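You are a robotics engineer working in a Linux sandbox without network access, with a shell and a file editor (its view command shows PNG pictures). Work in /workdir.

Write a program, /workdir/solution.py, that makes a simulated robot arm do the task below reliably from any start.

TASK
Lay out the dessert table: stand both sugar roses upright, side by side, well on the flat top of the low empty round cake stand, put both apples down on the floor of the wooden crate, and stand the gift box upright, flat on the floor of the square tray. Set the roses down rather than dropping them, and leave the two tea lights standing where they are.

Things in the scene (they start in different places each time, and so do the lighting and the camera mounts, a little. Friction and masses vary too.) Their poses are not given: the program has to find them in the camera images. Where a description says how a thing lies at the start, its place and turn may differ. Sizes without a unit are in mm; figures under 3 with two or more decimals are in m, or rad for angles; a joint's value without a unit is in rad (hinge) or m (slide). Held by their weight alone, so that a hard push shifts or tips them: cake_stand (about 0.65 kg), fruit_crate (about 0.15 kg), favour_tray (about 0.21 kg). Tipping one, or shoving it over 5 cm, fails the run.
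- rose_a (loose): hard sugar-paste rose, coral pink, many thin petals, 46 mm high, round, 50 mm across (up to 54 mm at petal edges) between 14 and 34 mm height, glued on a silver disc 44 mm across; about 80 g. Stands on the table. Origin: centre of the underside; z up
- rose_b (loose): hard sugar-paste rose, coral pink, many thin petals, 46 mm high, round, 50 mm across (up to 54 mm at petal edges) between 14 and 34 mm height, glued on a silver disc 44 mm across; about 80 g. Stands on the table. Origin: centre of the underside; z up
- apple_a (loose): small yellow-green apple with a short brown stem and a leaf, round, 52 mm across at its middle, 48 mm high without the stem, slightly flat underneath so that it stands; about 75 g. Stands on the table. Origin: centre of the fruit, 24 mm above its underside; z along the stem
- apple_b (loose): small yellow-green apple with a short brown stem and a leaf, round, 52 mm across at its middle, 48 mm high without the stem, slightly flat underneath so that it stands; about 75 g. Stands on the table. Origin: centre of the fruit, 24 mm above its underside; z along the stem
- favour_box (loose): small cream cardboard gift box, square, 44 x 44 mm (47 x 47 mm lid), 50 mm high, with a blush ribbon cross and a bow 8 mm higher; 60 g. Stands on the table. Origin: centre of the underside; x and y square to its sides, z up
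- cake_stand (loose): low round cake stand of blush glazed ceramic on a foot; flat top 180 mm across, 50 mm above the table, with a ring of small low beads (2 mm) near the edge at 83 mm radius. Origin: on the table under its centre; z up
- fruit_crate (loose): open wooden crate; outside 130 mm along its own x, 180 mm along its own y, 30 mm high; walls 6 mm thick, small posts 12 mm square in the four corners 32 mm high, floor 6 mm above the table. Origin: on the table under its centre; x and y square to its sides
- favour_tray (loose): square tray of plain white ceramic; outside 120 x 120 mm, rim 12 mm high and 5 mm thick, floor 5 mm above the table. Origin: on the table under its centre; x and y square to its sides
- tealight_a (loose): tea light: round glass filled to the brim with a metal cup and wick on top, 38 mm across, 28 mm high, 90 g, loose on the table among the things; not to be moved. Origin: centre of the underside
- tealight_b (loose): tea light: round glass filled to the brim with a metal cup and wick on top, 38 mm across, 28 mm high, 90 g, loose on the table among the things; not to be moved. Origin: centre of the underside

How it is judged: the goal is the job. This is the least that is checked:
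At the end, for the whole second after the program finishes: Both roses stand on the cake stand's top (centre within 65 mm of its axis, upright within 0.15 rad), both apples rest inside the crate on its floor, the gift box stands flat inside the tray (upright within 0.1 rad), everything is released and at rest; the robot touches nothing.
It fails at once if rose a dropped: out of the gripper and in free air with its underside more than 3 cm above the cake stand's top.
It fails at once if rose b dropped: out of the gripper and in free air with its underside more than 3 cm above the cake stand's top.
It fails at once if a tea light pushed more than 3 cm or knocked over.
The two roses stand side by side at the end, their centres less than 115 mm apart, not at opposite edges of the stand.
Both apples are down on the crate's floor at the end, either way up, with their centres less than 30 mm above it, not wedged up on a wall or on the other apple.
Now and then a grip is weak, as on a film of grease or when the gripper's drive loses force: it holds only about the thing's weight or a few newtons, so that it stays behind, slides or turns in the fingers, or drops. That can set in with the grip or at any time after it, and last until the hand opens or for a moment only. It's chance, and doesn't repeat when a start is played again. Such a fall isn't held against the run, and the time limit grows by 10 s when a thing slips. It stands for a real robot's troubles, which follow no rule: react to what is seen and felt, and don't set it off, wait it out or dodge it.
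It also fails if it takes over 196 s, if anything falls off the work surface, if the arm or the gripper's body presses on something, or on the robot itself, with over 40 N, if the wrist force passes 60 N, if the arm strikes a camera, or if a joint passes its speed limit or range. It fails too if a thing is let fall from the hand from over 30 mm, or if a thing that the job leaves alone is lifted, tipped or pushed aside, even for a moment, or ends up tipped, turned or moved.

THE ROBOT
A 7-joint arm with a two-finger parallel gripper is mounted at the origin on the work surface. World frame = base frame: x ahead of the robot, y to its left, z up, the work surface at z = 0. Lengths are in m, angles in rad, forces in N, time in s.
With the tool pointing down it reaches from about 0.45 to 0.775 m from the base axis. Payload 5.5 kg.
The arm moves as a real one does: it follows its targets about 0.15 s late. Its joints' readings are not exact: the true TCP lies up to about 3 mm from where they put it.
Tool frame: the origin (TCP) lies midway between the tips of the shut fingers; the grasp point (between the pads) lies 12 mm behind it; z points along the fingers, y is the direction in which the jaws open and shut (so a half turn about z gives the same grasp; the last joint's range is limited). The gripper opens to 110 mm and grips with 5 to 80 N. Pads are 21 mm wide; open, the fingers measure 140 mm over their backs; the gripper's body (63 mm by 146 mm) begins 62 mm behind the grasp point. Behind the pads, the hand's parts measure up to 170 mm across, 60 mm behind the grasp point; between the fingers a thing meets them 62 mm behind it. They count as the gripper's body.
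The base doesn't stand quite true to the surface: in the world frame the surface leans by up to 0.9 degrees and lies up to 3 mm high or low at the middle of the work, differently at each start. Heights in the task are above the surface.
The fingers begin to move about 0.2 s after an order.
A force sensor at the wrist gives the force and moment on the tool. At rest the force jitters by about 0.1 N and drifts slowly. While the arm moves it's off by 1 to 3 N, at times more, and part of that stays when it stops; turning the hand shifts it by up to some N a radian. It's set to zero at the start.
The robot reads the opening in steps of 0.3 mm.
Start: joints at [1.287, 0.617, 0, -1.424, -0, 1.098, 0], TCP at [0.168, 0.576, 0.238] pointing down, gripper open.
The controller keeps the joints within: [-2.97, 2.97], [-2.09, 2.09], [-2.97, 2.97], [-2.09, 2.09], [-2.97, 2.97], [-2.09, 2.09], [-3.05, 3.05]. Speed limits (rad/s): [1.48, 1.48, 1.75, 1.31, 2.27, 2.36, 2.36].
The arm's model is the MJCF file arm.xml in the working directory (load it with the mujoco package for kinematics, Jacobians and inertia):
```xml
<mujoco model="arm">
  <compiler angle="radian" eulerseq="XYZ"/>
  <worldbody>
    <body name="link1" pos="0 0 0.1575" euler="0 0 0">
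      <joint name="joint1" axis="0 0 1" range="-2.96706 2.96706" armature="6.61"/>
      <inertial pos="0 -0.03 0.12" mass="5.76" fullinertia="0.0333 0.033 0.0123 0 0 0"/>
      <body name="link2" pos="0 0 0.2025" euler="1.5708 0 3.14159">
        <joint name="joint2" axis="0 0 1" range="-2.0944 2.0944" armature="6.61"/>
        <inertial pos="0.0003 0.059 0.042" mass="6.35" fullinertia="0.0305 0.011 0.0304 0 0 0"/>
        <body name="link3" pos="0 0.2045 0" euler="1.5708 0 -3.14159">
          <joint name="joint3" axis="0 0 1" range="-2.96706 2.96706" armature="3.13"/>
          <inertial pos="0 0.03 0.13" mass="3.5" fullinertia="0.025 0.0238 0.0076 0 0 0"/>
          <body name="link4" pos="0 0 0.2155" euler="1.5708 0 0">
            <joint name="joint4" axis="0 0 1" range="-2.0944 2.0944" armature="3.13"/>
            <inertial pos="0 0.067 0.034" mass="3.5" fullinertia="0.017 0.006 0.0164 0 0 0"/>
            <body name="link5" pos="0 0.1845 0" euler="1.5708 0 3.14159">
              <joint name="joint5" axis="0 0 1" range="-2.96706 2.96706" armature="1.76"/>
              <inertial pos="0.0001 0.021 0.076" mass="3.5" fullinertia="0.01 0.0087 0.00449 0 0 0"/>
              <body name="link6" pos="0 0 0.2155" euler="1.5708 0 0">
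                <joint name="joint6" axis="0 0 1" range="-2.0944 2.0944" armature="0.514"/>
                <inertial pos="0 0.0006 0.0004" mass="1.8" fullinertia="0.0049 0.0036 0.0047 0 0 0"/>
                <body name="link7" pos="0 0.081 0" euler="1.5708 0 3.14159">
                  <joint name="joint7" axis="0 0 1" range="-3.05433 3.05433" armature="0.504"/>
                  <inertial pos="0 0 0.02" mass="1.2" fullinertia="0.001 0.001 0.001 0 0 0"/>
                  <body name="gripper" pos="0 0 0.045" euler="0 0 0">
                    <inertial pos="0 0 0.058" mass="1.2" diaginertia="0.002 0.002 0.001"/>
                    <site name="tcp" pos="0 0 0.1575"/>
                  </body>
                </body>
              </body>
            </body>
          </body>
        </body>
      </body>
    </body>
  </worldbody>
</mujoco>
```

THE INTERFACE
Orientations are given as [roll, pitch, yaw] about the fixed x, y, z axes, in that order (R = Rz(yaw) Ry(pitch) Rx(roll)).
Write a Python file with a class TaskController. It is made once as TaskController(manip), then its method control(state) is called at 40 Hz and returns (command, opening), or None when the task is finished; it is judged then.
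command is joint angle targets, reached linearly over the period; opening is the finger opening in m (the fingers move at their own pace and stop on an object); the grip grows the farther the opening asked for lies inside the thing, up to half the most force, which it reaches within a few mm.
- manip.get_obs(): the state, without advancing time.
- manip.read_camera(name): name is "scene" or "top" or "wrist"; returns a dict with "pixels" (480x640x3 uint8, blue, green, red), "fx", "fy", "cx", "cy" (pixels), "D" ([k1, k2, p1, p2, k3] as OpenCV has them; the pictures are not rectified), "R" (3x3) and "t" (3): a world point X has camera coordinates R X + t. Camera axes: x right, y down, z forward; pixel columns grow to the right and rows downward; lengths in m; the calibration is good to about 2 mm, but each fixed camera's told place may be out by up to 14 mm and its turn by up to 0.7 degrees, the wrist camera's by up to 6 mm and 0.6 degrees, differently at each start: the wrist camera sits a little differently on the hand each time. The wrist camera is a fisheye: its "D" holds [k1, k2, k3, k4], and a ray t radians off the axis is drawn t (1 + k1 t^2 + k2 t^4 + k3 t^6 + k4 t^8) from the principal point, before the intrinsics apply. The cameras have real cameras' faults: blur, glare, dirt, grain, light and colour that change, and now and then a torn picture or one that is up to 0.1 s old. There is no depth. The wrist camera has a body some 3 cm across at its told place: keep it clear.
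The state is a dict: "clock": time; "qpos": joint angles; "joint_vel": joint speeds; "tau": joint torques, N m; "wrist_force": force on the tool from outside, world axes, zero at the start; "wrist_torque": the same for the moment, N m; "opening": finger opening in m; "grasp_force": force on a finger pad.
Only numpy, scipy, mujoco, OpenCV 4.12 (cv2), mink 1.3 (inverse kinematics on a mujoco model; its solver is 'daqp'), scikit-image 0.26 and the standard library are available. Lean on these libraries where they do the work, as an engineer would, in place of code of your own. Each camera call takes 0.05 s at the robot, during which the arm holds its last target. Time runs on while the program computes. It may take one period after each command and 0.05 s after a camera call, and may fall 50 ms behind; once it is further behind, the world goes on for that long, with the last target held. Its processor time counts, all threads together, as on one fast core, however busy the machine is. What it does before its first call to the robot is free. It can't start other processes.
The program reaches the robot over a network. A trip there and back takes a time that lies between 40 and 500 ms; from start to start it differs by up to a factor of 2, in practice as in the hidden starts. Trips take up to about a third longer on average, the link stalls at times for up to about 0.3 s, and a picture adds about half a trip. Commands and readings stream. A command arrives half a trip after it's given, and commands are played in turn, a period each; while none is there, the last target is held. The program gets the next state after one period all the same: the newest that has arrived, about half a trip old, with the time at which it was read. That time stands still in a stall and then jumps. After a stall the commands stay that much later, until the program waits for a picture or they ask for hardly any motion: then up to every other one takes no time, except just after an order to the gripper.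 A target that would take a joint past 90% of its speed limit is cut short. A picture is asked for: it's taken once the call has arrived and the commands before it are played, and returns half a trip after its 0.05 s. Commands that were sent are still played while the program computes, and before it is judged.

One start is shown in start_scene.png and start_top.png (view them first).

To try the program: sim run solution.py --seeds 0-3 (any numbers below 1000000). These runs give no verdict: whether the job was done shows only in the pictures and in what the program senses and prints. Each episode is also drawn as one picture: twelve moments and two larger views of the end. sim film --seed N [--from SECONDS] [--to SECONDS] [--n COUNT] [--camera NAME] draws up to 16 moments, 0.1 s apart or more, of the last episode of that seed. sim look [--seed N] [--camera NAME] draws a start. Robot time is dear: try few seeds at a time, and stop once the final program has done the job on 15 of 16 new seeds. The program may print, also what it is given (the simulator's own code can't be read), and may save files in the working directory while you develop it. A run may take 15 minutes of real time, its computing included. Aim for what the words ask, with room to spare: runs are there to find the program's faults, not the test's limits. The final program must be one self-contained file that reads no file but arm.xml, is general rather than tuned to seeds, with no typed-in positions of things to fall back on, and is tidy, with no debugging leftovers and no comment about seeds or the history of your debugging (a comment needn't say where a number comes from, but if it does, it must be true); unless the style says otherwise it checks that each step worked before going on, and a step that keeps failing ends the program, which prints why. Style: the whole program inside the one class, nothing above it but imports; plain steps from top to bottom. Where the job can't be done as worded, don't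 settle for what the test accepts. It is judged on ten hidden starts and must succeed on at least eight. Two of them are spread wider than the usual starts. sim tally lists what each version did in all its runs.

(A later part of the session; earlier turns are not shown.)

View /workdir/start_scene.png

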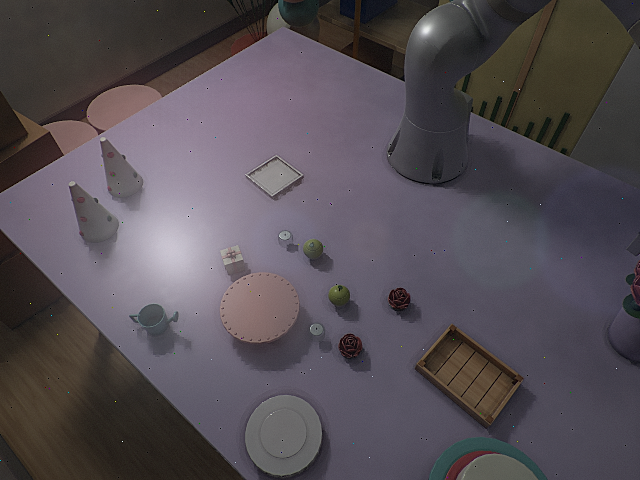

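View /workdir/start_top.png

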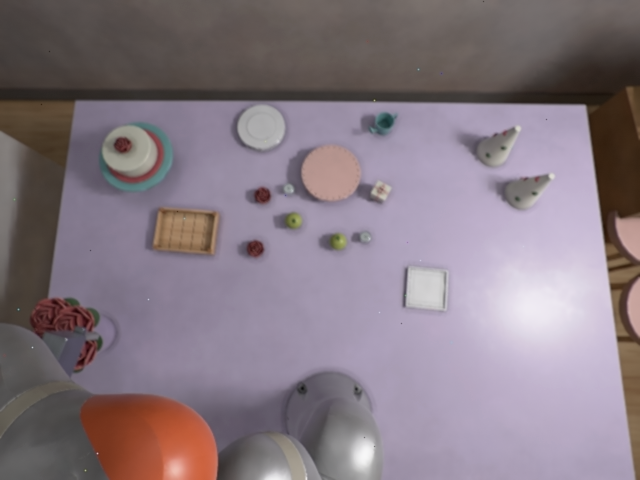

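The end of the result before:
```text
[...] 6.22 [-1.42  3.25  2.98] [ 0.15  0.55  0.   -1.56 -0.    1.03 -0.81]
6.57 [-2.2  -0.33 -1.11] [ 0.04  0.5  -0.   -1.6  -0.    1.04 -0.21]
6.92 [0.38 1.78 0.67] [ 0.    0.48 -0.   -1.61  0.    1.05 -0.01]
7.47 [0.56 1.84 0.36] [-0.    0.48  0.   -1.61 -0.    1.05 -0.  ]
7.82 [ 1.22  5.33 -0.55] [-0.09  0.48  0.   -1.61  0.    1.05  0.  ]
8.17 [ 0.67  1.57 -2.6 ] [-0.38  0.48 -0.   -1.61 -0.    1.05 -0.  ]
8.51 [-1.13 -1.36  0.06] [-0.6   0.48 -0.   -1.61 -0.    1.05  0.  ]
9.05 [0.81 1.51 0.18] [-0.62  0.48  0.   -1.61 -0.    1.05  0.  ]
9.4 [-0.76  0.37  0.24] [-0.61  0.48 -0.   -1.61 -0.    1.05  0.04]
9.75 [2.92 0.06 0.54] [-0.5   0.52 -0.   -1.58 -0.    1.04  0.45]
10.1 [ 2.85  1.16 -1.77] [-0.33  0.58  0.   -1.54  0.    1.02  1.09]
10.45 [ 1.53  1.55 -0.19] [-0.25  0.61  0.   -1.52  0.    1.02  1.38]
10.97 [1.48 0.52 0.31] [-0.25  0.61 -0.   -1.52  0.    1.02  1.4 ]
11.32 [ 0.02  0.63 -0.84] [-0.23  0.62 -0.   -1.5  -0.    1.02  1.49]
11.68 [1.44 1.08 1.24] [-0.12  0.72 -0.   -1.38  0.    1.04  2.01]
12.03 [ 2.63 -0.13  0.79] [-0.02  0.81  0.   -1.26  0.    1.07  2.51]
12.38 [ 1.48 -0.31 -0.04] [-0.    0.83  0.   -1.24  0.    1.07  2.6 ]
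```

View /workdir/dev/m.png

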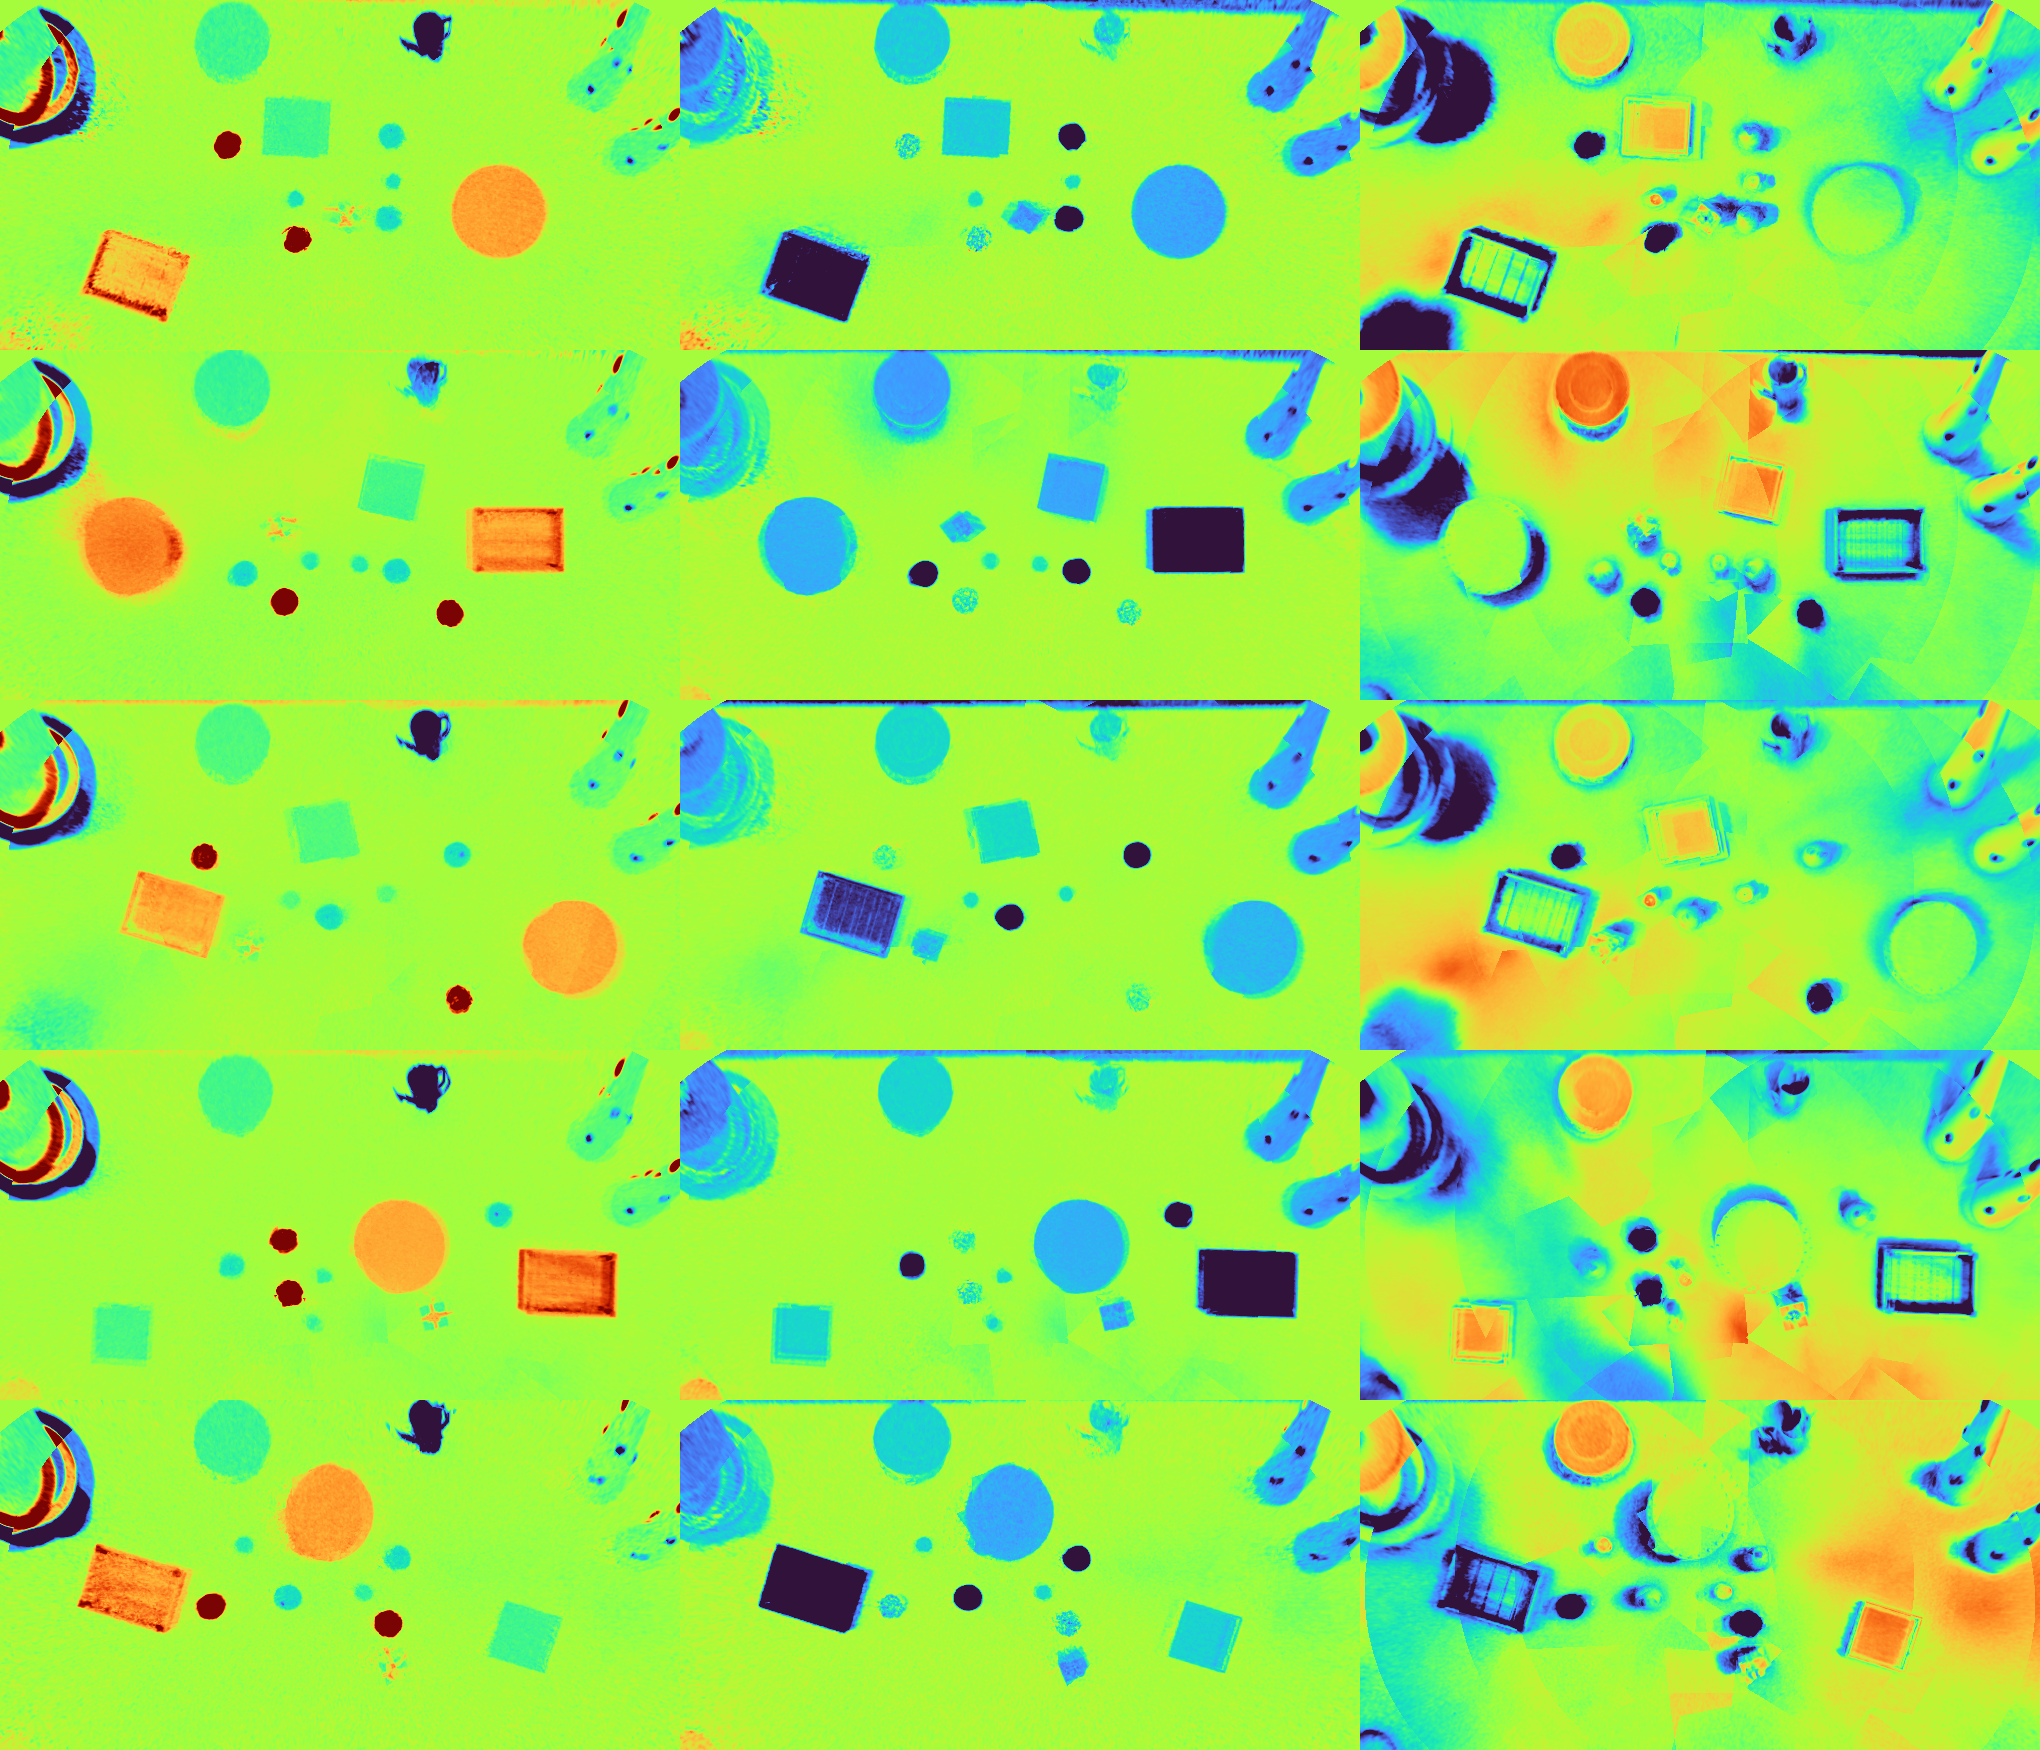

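```bash
cd /workdir; cat > solution.py <<'EOF'
import cv2
import mink
import mujoco
import numpy as np
from types import SimpleNamespace
from scipy.interpolate import CubicSpline
from scipy.optimize import least_squares
from scipy.spatial import cKDTree
from scipy.spatial.transform import Rotation


class TaskController:
    """Lays out the dessert table, using the wrist camera and the wrist force.

    Colours are (log R/G, log B/G) less the table's own, which cancels shadows and
    the colour of the light. Heights are above the table. A hand pose is
    (x, y, height, turn, lean) of the grasp point: turn is the yaw counted from the
    direction away from the base, lean is the tilt about the jaws' axis.
    """

    PERIOD = 0.025
    SPEED_LIMITS = np.array([1.48, 1.48, 1.75, 1.31, 2.27, 2.36, 2.36])
    OPEN = 0.110
    TIP = 0.012             # from the grasp point to the finger tips
    CRUISE = 0.145          # height of the empty hand on its way
    HEADROOM = 0.025        # between a carried thing and whatever it passes over
    CELL = 0.0025           # of the top-down maps
    TRIES = 5

    # rings: (half width, height) of the outline; aspect: y width over x width, None if round;
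    # level: the height at which the thing is looked for; floor: where things rest on or in it.
    KINDS = {
        "crate": dict(count=1, colour=(0.15, -0.38), aspect=180 / 130, level=0.028, top=0.032,
                      floor=0.006, rings=[(0.065, 0.0), (0.065, 0.030)]),
        "stand": dict(count=1, colour=(0.13, -0.16), aspect=None, level=0.050, top=0.052,
                      floor=0.050, rings=[(0.090, 0.045), (0.090, 0.050)]),
        "tray": dict(count=1, colour=(-0.075, -0.14), aspect=1.0, level=0.008, top=0.012,
                     floor=0.005, rings=[(0.060, 0.0), (0.060, 0.012)]),
        "apple": dict(count=2, colour=(-0.11, -0.65), aspect=None, level=0.028, top=0.058,
                      width=0.052, grip=0.022, goal="crate",
                      rings=[(0.010, 0.0), (0.019, 0.007), (0.0245, 0.016), (0.026, 0.024),
                             (0.0245, 0.032), (0.019, 0.041), (0.010, 0.047)]),
        "rose": dict(count=2, colour=(0.50, -0.08), aspect=None, level=0.028, top=0.046,
                     width=0.052, grip=0.025, goal="stand",
                     rings=[(0.018, 0.006), (0.025, 0.014), (0.026, 0.034), (0.014, 0.046)]),
        "box": dict(count=1, colour=(-0.02, -0.17), aspect=1.0, level=0.028, top=0.058,
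                    width=0.047, grip=0.033, goal="tray",
                    rings=[(0.022, 0.0), (0.022, 0.020), (0.0235, 0.039), (0.0235, 0.050)]),
        "tea light": dict(count=2, colour=(-0.085, -0.10), aspect=None, level=0.028, top=0.034,
                          rings=[(0.019, 0.010), (0.019, 0.028)]),
    }

    def __init__(self, manip):
        cv2.setNumThreads(1)
        self.manip = manip
        self.camera_error = np.zeros(6)     # turn and shift of the wrist camera on its mount
        self.plane = np.zeros(3)            # the table's height mid-work and its two slopes
        self.things = []
        self.grid = np.dstack(np.meshgrid(np.arange(0.15, 0.95, self.CELL),
                                          np.arange(-0.72, 0.72, self.CELL)))

    # ---------------------------------------------------------------- geometry

    def to_world(self, points, plane=None):
        """Points given with their height above the table, in the robot's frame."""
        rise, sx, sy = self.plane if plane is None else plane
        x, y, z = np.moveaxis(np.asarray(points, float), -1, 0)
        return np.stack([x - sx * z, y - sy * z, z + rise + sx * (x - 0.6) + sy * y], -1)

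    @staticmethod
    def spin(yaw):
        return Rotation.from_euler("z", yaw).as_matrix()

    @staticmethod
    def ring(half, aspect):
        """Points round a circle or a rectangle."""
        angles = np.linspace(0, 2 * np.pi, 8 * max(5, round(half / 0.007)), endpoint=False)
        points = np.c_[np.cos(angles), np.sin(angles)]
        if aspect:
            points *= np.array([1, aspect]) / np.abs(points).max(1, keepdims=True)
        return half * points

    def new_thing(self, kind, xy, yaw):
        thing = SimpleNamespace(kind=kind, xy=np.array(xy), yaw=yaw, support=None,
                                attitude=np.eye(3), **self.KINDS[kind])
        thing.shape = np.array([(x, y, z) for half, z in thing.rings
                                for x, y in self.ring(half, thing.aspect)])
        return thing

    def surface(self, thing):
        """The points of a thing's outline where it now is."""
        points = thing.shape @ (self.spin(thing.yaw) @ thing.attitude).T
        return points + [*thing.xy, thing.support.floor if thing.support else 0.0]

    def hand_parts(self, opening):
        """Fingers and body as boxes (centre, half sizes) about the grasp point, in tool axes."""
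        fingers = [((0, side * (opening / 2 + 0.0075), -0.025), (0.0115, 0.0075, 0.037))
                   for side in (-1, 1)]
        return np.array(fingers + [((0, 0, -0.088), (0.032, 0.085, 0.028))])

    # ---------------------------------------------------------------- pictures

    def project(self, view, points, error=None):
        """Pixels of world points in a wrist picture."""
        error = self.camera_error if error is None else error
        local = np.einsum("...ij,...j->...i", view.R, points) + view.t
        local = local @ cv2.Rodrigues(error[:3])[0].T + error[3:]
        radius = np.hypot(local[..., :1], local[..., 1:2]) + 1e-9
        angle = np.minimum(np.arctan2(radius, local[..., 2:]), 1.6)
        drawn = angle * np.polyval([*view.D[::-1], 1], angle ** 2)
        return local[..., :2] / radius * drawn * view.focal + view.centre

    @staticmethod
    def sample(view, pixels):
        """Colours at a 2-D array of pixels; NaN where the hand or the lens's rim is."""
        return cv2.remap(view.colour, pixels.astype(np.float32), None, cv2.INTER_LINEAR,
                         borderValue=(np.nan, np.nan))

    def make_view(self, shot, grasp_point, axes, opening):
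        """Turn a wrist picture into table-relative colours, with the hand masked out."""
        view = SimpleNamespace(R=shot["R"], t=shot["t"], D=shot["D"], eye=-shot["R"].T @ shot["t"],
                               focal=np.array([shot["fx"], shot["fy"]]),
                               centre=np.array([shot["cx"], shot["cy"]]))
        smooth = cv2.GaussianBlur(shot["pixels"].astype(np.float32), (0, 0), 0.8)
        blue, green, red = cv2.split(np.log(smooth + 4))
        view.colour = np.dstack([red - green, blue - green])
        hidden = np.ones(green.shape, np.uint8)
        cv2.ellipse(hidden, (view.centre, 2.3 * view.focal, 0), 0, -1)
        lattice = np.mgrid[-1:1:5j, -1:1:5j, -1:1:5j].reshape(3, -1).T
        for centre, half in self.hand_parts(opening):
            part = grasp_point + (centre + lattice * (half + 0.003)) @ axes.T
            cv2.fillConvexPoly(hidden, cv2.convexHull(self.project(view, part).astype(np.int32)), 1)
        view.colour[hidden > 0] = np.nan
        work = self.grid[::4, ::4][self.within(0.30, 0.80, 1.0)[::4, ::4]]
        pixels = self.project(view, np.c_[work, np.zeros(len(work))])
        view.colour -= np.nanmedian(self.sample(view, pixels[None])[0], axis=0)
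        return view

    def within(self, near, far, bearing):
        x, y = np.moveaxis(self.grid, -1, 0)
        return (np.hypot(x, y) > near) & (np.hypot(x, y) < far) & (np.abs(np.arctan2(y, x)) < bearing)

    def top_down(self, views, level):
        """A colour map of the plane at this height: the median of the views that look down on it."""
        points = self.to_world(np.dstack([self.grid, np.full(self.grid.shape[:2], level)]))
        layers = np.full((len(views), *self.grid.shape), np.nan, np.float32)
        for layer, view in zip(layers, views):
            steep = np.linalg.norm(self.grid - view.eye[:2], axis=2) < 1.3 * view.eye[2]
            pixels = np.full(self.grid.shape, -9.0)
            pixels[steep] = self.project(view, points[steep])
            layer[:] = self.sample(view, pixels)
        count = np.isfinite(layers).sum(0, keepdims=True)
        middle = np.take_along_axis(np.sort(layers, axis=0), np.r_[(count - 1) // 2, count // 2], 0)
        return np.nan_to_num(middle.mean(0))

    # ---------------------------------------------------------------- finding things

    @staticmethod
    def likeness(colours, colour):
        """0 to 1: how well hue and strength agree with a kind's colour."""
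        ratio = (colours[..., 0] + 1j * colours[..., 1]) / complex(*colour)
        strength = np.log(np.abs(ratio) + 1e-6)
        return np.exp(-(np.angle(ratio) / 0.6) ** 2 - (strength / 0.7) ** 4).astype(np.float32)

    def footprint(self, kind, offsets, yaw, margin=0.0):
        """Which offsets from a thing's centre lie on it, seen from above."""
        aspect = self.KINDS[kind]["aspect"]
        half = max(self.KINDS[kind]["rings"])[0]
        if not aspect:
            return np.linalg.norm(offsets, axis=-1) < half + margin
        local = np.abs(offsets @ self.spin(yaw)[:2, :2])
        return (local < np.array([half, half * aspect]) + margin).all(-1)

    def best_match(self, kind, colours, allowed):
        """(score, place, yaw) of the patch that has a kind's colour and size."""
        likeness = self.likeness(colours, self.KINDS[kind]["colour"])
        aspect = self.KINDS[kind]["aspect"]
        span = np.arange(-52, 53) * self.CELL
        offsets = np.dstack(np.meshgrid(span, span))
        best = (-np.inf, None, 0.0)
        for yaw in np.arange(0, np.pi / 2 if aspect == 1 else np.pi, 0.13) if aspect else [0.0]:
            inside = self.footprint(kind, offsets, yaw)
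            rim = self.footprint(kind, offsets, yaw, 0.012) & ~inside
            score = cv2.filter2D(likeness, -1, inside / inside.sum() - rim / rim.sum())
            cell = np.unravel_index(np.where(allowed, score, -1).argmax(), score.shape)
            if score[cell] > best[0]:
                best = (score[cell], self.grid[cell], yaw)
        return best

    def outline_in(self, thing, view, search):
        """Points of a thing's expected outline, their normals, and where its edge is really seen."""
        points = self.surface(thing)
        rays = self.to_world(points) - view.eye
        flat = rays[:, :2] / -rays[:, 2:]
        if np.linalg.norm(flat.mean(0)) > 1.3:
            return np.zeros((0, 7))
        hull = cv2.convexHull(flat.astype(np.float32), returnPoints=False)[:, 0]
        hull = np.r_[hull, hull[0]]
        arc = np.r_[0, np.linalg.norm(np.diff(flat[hull], axis=0), axis=1).cumsum()]
        stations = np.linspace(0, arc[-1], 40, endpoint=False)
        contour = np.transpose([np.interp(stations, arc, axis) for axis in points[hull].T])
        pixels = self.project(view, self.to_world(contour))
        tangent = np.roll(pixels, -1, 0) - np.roll(pixels, 1, 0)
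        tangent /= np.linalg.norm(tangent, axis=1, keepdims=True)
        normal = tangent[:, ::-1] * [1, -1]
        normal *= np.sign(np.sum(normal * (pixels - pixels.mean(0))))

        offsets = np.arange(-search - 2, search + 2.01, 0.25)
        lines = pixels[:, None] + offsets[:, None] * normal[:, None]
        profile = np.mean([self.sample(view, lines + side * tangent[:, None]) for side in (-1, 0, 1)], 0)
        behind = np.array(thing.support.colour if thing.support else (0, 0))
        contrast = thing.colour - behind
        share = np.clip((profile - behind) @ contrast / (contrast @ contrast), -0.2, 1.2)
        step = np.lib.stride_tricks.sliding_window_view(share, 17, axis=1) @ np.sign(np.arange(8, -9, -1)) / 8
        seen = np.isfinite(step).all(1) & (np.nan_to_num(step).max(1) > 0.3)
        shift = offsets[8:-8][np.nan_to_num(step).argmax(1)]
        return np.c_[contour, normal, pixels + shift[:, None] * normal][seen]

    def fit(self, things, views, calibrate=False):
        """Move things until their outlines lie on the edges seen; return each one's share of
        outline that fits. With calibrate, the camera's mount and the table's plane move too."""
        for search in (8, 4, 3):
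            edges = [(i, view, self.outline_in(thing, view, search))
                     for i, thing in enumerate(things) for view in views]
            owner = np.concatenate([np.full(len(found), i) for i, _, found in edges])
            if len(owner) < 12:
                return np.zeros(len(things))
            stack = SimpleNamespace(**vars(views[0]))
            stack.R = np.array([view.R for _, view, found in edges for _ in found])
            stack.t = np.array([view.t for _, view, found in edges for _ in found])
            points, normal, target = np.split(np.vstack([found for _, _, found in edges]), [3, 5], 1)
            centres = np.array([thing.xy for thing in things])[owner]
            arms = (points[:, :2] - centres) @ [1, 1j]
            # Each thing has a shift, a turn, and a swell in pixels, since blur moves colour edges.
            spread = np.concatenate([[0.05, 0.05, 1.0 if thing.aspect else 1e-3, 2.0] for thing in things])
            known = np.r_[self.camera_error, self.plane]
            if calibrate:
                spread = np.r_[spread, [0.002] * 3, [0.001] * 3, 0.001, 0.004, 0.004]
            start = np.r_[np.zeros(4 * len(things)), known][:len(spread)] / spread

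            def residuals(scaled):
                values = scaled * spread
                setup = values[-9:] if calibrate else known
                dx, dy, turn, swell = values[:4 * len(things)].reshape(-1, 4)[owner].T
                turned = arms * np.exp(1j * turn)
                moved = np.c_[centres + np.c_[turned.real + dx, turned.imag + dy], points[:, 2]]
                pixels = self.project(stack, self.to_world(moved, setup[6:]), setup[:6])
                return np.r_[np.sum(normal * (pixels - target), 1) + swell, 0.3 * scaled]

            result = least_squares(residuals, start, loss="cauchy", f_scale=search / 4, max_nfev=8)
            values = result.x * spread
            for thing, (dx, dy, turn, _) in zip(things, values[:4 * len(things)].reshape(-1, 4)):
                thing.xy, thing.yaw = thing.xy + (dx, dy), thing.yaw + turn
            if calibrate:
                self.camera_error, self.plane = values[-9:-3], values[-3:]
        self.dbg = (owner, result.fun[:len(owner)], values, edges)
        close = np.abs(result.fun[:len(owner)]) < 2
        return np.bincount(owner, close, len(things)) / (40 * len(views))

    def find_all(self, views):
        """Find every thing in the survey's pictures; return the kind that is missing, if any."""
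        maps = {level: self.top_down(views, level) for level in {kind["level"] for kind in self.KINDS.values()}}
        free = self.within(0.36, 0.80, 1.05)
        self.things = []
        for name, kind in self.KINDS.items():
            for _ in range(kind["count"]):
                score, xy, yaw = self.best_match(name, maps[kind["level"]], free)
                print(name, round(float(score), 2), end='; ')
                if score < 0.15:
                    return name
                self.things.append(self.new_thing(name, xy, yaw))
                free &= ~self.footprint(name, self.grid - xy, yaw, 0.015)
        print(self.fit(self.things, views, calibrate=True))
        return None
EOF
cat > dev/off.py <<'EOF'
import sys,pickle,time,cv2,numpy as np,mujoco
sys.path.insert(0,'.')
from solution import TaskController as T
np.set_printoptions(precision=2,suppress=True,linewidth=170)
m=mujoco.MjModel.from_xml_path('arm.xml'); d=mujoco.MjData(m)
rows=[]
for s in (5,7,9,11,12):
    rec,log=pickle.load(open(f'dev/data/s{s}.pkl','rb')); c=T(None); V=[]
    t=time.process_time()
    for n,sh,st,q in rec[2:]:
        d.qpos[:]=q; mujoco.mj_kinematics(m,d); R=d.site_xmat[0].reshape(3,3).copy()
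        V.append(c.make_view(sh,d.site_xpos[0]-0.012*R[:,2],R,0.11))
    t1=time.process_time(); print(c.find_all(V),t1-t,time.process_time()-t1)
    print('cam',c.camera_error*1e3,'plane',c.plane*1e3)
    o,r,v,E=c.dbg
    print('mad',np.array([np.median(np.abs(r[o==i])) for i in range(10)]),'swell',v[3:40:4])
    for th in c.things:
        xy=th.xy.copy(); yaw=th.yaw; out=[]
        for w in V:
            if c.fit([th],[w])[0]>0.7: out.append((th.xy-xy)*1e3)
            th.xy=xy.copy(); th.yaw=yaw
        print(' ',th.kind,xy*1e3,np.array(out).ravel())
    ims=[]
    for k in (2,5):
        im=rec[2+k][1]['pixels'].astype('f4'); im=np.clip(im*140/np.median(im[150:250,200:440]),0,255); im[np.isnan(V[k].colour[...,0])]*=0.6
        im=cv2.resize(im.astype('u1'),None,fx=2,fy=2)
        for th in c.things:
            e=c.outline_in(th,V[k],3)
            for p in c.project(V[k],c.to_world(e[:,:3])): cv2.circle(im,tuple((p*2+1).astype(int)),1,(0,255,0),-1)
        ims.append(im[140:680,140:1140])
    rows.append(np.hstack(ims))
cv2.imwrite('dev/m.png',np.vstack(rows[1:4]))
EOF
OMP_NUM_THREADS=1 python dev/off.py
```

View /workdir/dev/m.png

```text
crate 0.73; stand 0.93; tray 0.88; apple 0.91; apple 0.89; rose 0.88; rose 0.84; box 0.52; tea light 0.71; tea light 0.63; [0.39 0.62 0.5  0.65 0.62 0.48 0.55 0.45 0.44 0.6 ]
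None 0.28897024699999996 4.566134775
cam [ 3.41  1.59  2.45  1.6  -2.66  0.42] plane [-1.19  0.91  2.2 ]
mad [0.39 0.59 0.28 0.3  0.34 0.41 0.7  0.36 0.73 0.95] swell [-0.09 -0.68 -0.24 -0.84 -0.53 -0.8  -1.12 -0.29 -0.81 -1.02]
  crate [391.9  410.58] [-1.16 -1.26  0.93  1.56]
  stand [ 530.08 -306.38] [ 0.29  2.97  0.64 -2.29  0.   -0.38 -0.3   3.85]
  tray [703.13  85.68] [ 0.28 -2.05  0.07  0.75]
  apple [ 677.9  -100.11] [-0.76 -0.28  0.99 -0.33  1.28  0.68 -0.15  0.21]
  apple [513.27 -94.08] [-0.73 -0.66  1.42  0.64  0.73  0.11 -0.95  0.2 ]
  rose [657.9  225.15] [-0.56  0.09 -0.46  0.13  1.88 -1.55]
  rose [471.92  86.72] [-2.04  0.97 -0.67 -1.48 -0.72 -1.16]
  box [517.59  -9.92] [-1.47  0.15  0.63  0.18]
  tea light [551.28  88.43] [-3.09 -6.44 -1.67  4.57 -2.34  5.17]
  tea light [ 587.55 -101.64] [-0.85 -3.2   1.19  2.09 -1.04 -2.53]
crate 0.87; stand 0.82; tray 0.8; apple 0.91; apple 0.9; rose 0.91; rose 0.9; box 0.52; tea light 0.74; tea light 0.71; [0.66 0.47 0.7  0.67 0.61 0.38 0.51 0.61 0.37 0.37]
None 0.26518731100000004 4.175471985
cam [-5.51  1.98 -0.74 -1.61  0.92 -2.29] plane [ 2.47 11.39 11.78]
mad [0.22 0.18 0.29 0.2  0.21 1.25 0.53 0.19 0.49 0.59] swell [-0.21 -0.39 -0.3  -0.83 -0.71 -1.39 -0.91 -0.43 -1.57 -1.38]
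  crate [ 571.43 -359.07] [ 0.38  0.31 -0.26  0.01 -0.   -0.11  0.25  0.47]
  stand [561.52 408.94] [ 0.01  0.17 -0.15 -0.06  0.85 -2.34]
  tray [ 681.43 -104.88] [ 2.67 -4.96 -0.24 -0.11  0.71  3.49 -0.06 -0.12]
  apple [505.27 193.48] [ 0.56 -1.   -0.23 -0.13 -0.4   0.48 -0.1   0.81]
  apple [ 508.78 -113.45] [-0.14 -0.43  0.13  0.72 -0.11 -0.34]
  rose [447.44 113.25] [ 2.41  0.68  2.14 -2.65]
  rose [ 423.33 -219.12] [-0.42 -2.83  0.79 -0.16  0.05  2.02]
  box [598.92 116.66] [ 0.39 -0.15 -0.41  0.29  0.27  0.44 -0.14 -0.09]
  tea light [522.6  -39.18] [-1.23 -0.4 ]
  tea light [530.54  61.62] [ 0.22 -4.87]
crate 0.73; stand 0.83; tray 0.87; apple 0.91; apple 0.81; rose 0.83; rose 0.59; box 0.61; tea light 0.6; tea light 0.59; [0.5  0.33 0.61 0.67 0.37 0.49 0.3  0.35 0.4  0.57]
None 0.23368978000000062 4.1271013750000005
cam [ 2.52  1.59  2.35  2.75  0.51 -1.39] plane [ 1.52 -4.73 -9.29]
mad [0.28 0.19 0.25 0.16 0.14 0.45 0.53 0.23 0.9  0.56] swell [-0.24 -0.47 -0.27 -0.84 -0.59 -0.9  -0.5  -0.2  -0.78 -1.36]
  crate [519.41 338.53] [ 0.3  -0.37 -0.32  0.53]
  stand [ 463.66 -445.13] [ 0.02 -0.27  0.16  0.7 ]
  tray [693.72  33.99] [ 0.27  0.1  -0.17 -0.14  0.99  3.8 ]
  apple [ 642.03 -230.76] [-0.38  0.09 -0.2  -0.04  0.12 -0.06  0.17 -0.09]
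  apple [515.6   22.01] [ 0.05 -0.19]
  rose [634.04 273.54] [-0.41  1.76 -0.26 -0.45  1.62 -1.92]
  rose [ 357.67 -235.26] [0.43 1.65]
  box [462.79 184.84] [-1.69 -0.28]
  tea light [550.89  99.07] [-3.14  4.57]
  tea light [564.3  -91.09] [-1.55 -1.45  0.18  4.71 -0.51 -1.5 ]
crate 0.76; stand 0.92; tray 0.89; apple 0.84; apple 0.76; rose 0.82; rose 0.8; box 0.45; tea light 0.6; tea light 0.52; [0.49 0.54 0.33 0.67 0.65 0.49 0.67 0.42 0.01 0.32]
None 0.22812480300000004 4.231694297000001
cam [1.76 8.75 6.57 0.53 5.32 3.78] plane [-1.95 -2.4  -9.85]
mad [ 0.23  0.21  0.33  0.22  0.31  0.6   0.49  0.37 11.25  0.39] swell [-0.43 -0.25 -0.32 -0.84 -0.7  -1.29 -1.08 -0.6  -0.49 -2.09]
  crate [ 490.1  -462.21] [-0.01  1.13 -0.31 -0.19  0.1   0.13]
  stand [ 560.76 -123.24] [ 0.19 -0.03 -0.45 -0.64  0.05  0.46]
  tray [366.7  456.73] [ 0.28 -0.94 -1.67  1.22]
  apple [ 626.84 -319.28] [-0.92 -1.24 -0.27  0.66  0.08 -0.07 -0.19 -1.8 ]
  apple [518.61 222.23] [ 0.58 -1.77 -0.1  -0.31 -0.83  1.36 -0.01  1.9 ]
  rose [460.15 101.87] [-1.26  1.86 -0.62 -0.77]
  rose [572.01 116.58] [-0.44  0.78  0.07  1.79  0.29 -1.44  0.11 -0.94]
  box [ 428.69 -195.27] [-1.11  0.27 -0.03 -0.5 ]
  tea light [343.25 100.34] []
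  tea light [494.73  35.56] [-2.31  0.53]
crate 0.76; stand 0.88; tray 0.85; apple 0.93; apple 0.91; rose 0.89; rose 0.89; box 0.4; tea light 0.77; tea light 0.68; [0.5  0.44 0.47 0.67 0.67 0.59 0.67 0.32 0.35 0.5 ]
None 0.2297517450000015 4.220116313999998
cam [ 1.14 -4.38  4.71  0.45  0.51 -3.68] plane [  3.67   5.08 -10.94]
mad [0.22 0.23 0.34 0.34 0.22 0.79 0.57 0.38 0.79 0.59] swell [-0.21 -0.2  -0.17 -0.66 -0.7  -1.15 -1.09 -0.42 -1.74 -1.58]
  crate [572.31 416.99] [ 0.12 -0.14  0.02  0.06 -0.09  0.2 ]
  stand [714.27  28.07] [-0.85  1.32  0.29 -0.2 ]
  tray [ 476.09 -372.67] [ 0.96 -5.83  0.35  0.51 -0.33 -1.95]
  apple [555.85 103.81] [ 0.51 -1.75  0.02 -0.89 -0.22  0.61 -0.21  1.24]
  apple [ 633.31 -112.63] [-0.27 -0.28  0.29  1.03  0.63  0.8  -0.1  -0.4 ]
  rose [505.34 -95.86] [ 0.7   1.72 -0.73 -2.23  0.25  1.61]
  rose [537.91 257.44] [-0.93  2.17  0.33 -0.02  0.16 -1.23 -0.58 -2.58]
  box [ 424.6  -103.69] [ 0.36 -0.72  0.23  0.31]
  tea light [660.15 190.93] [4.12 0.98]
  tea light [565.17 -47.04] [-0.05 -0.61 -0.49 -0.42]
```

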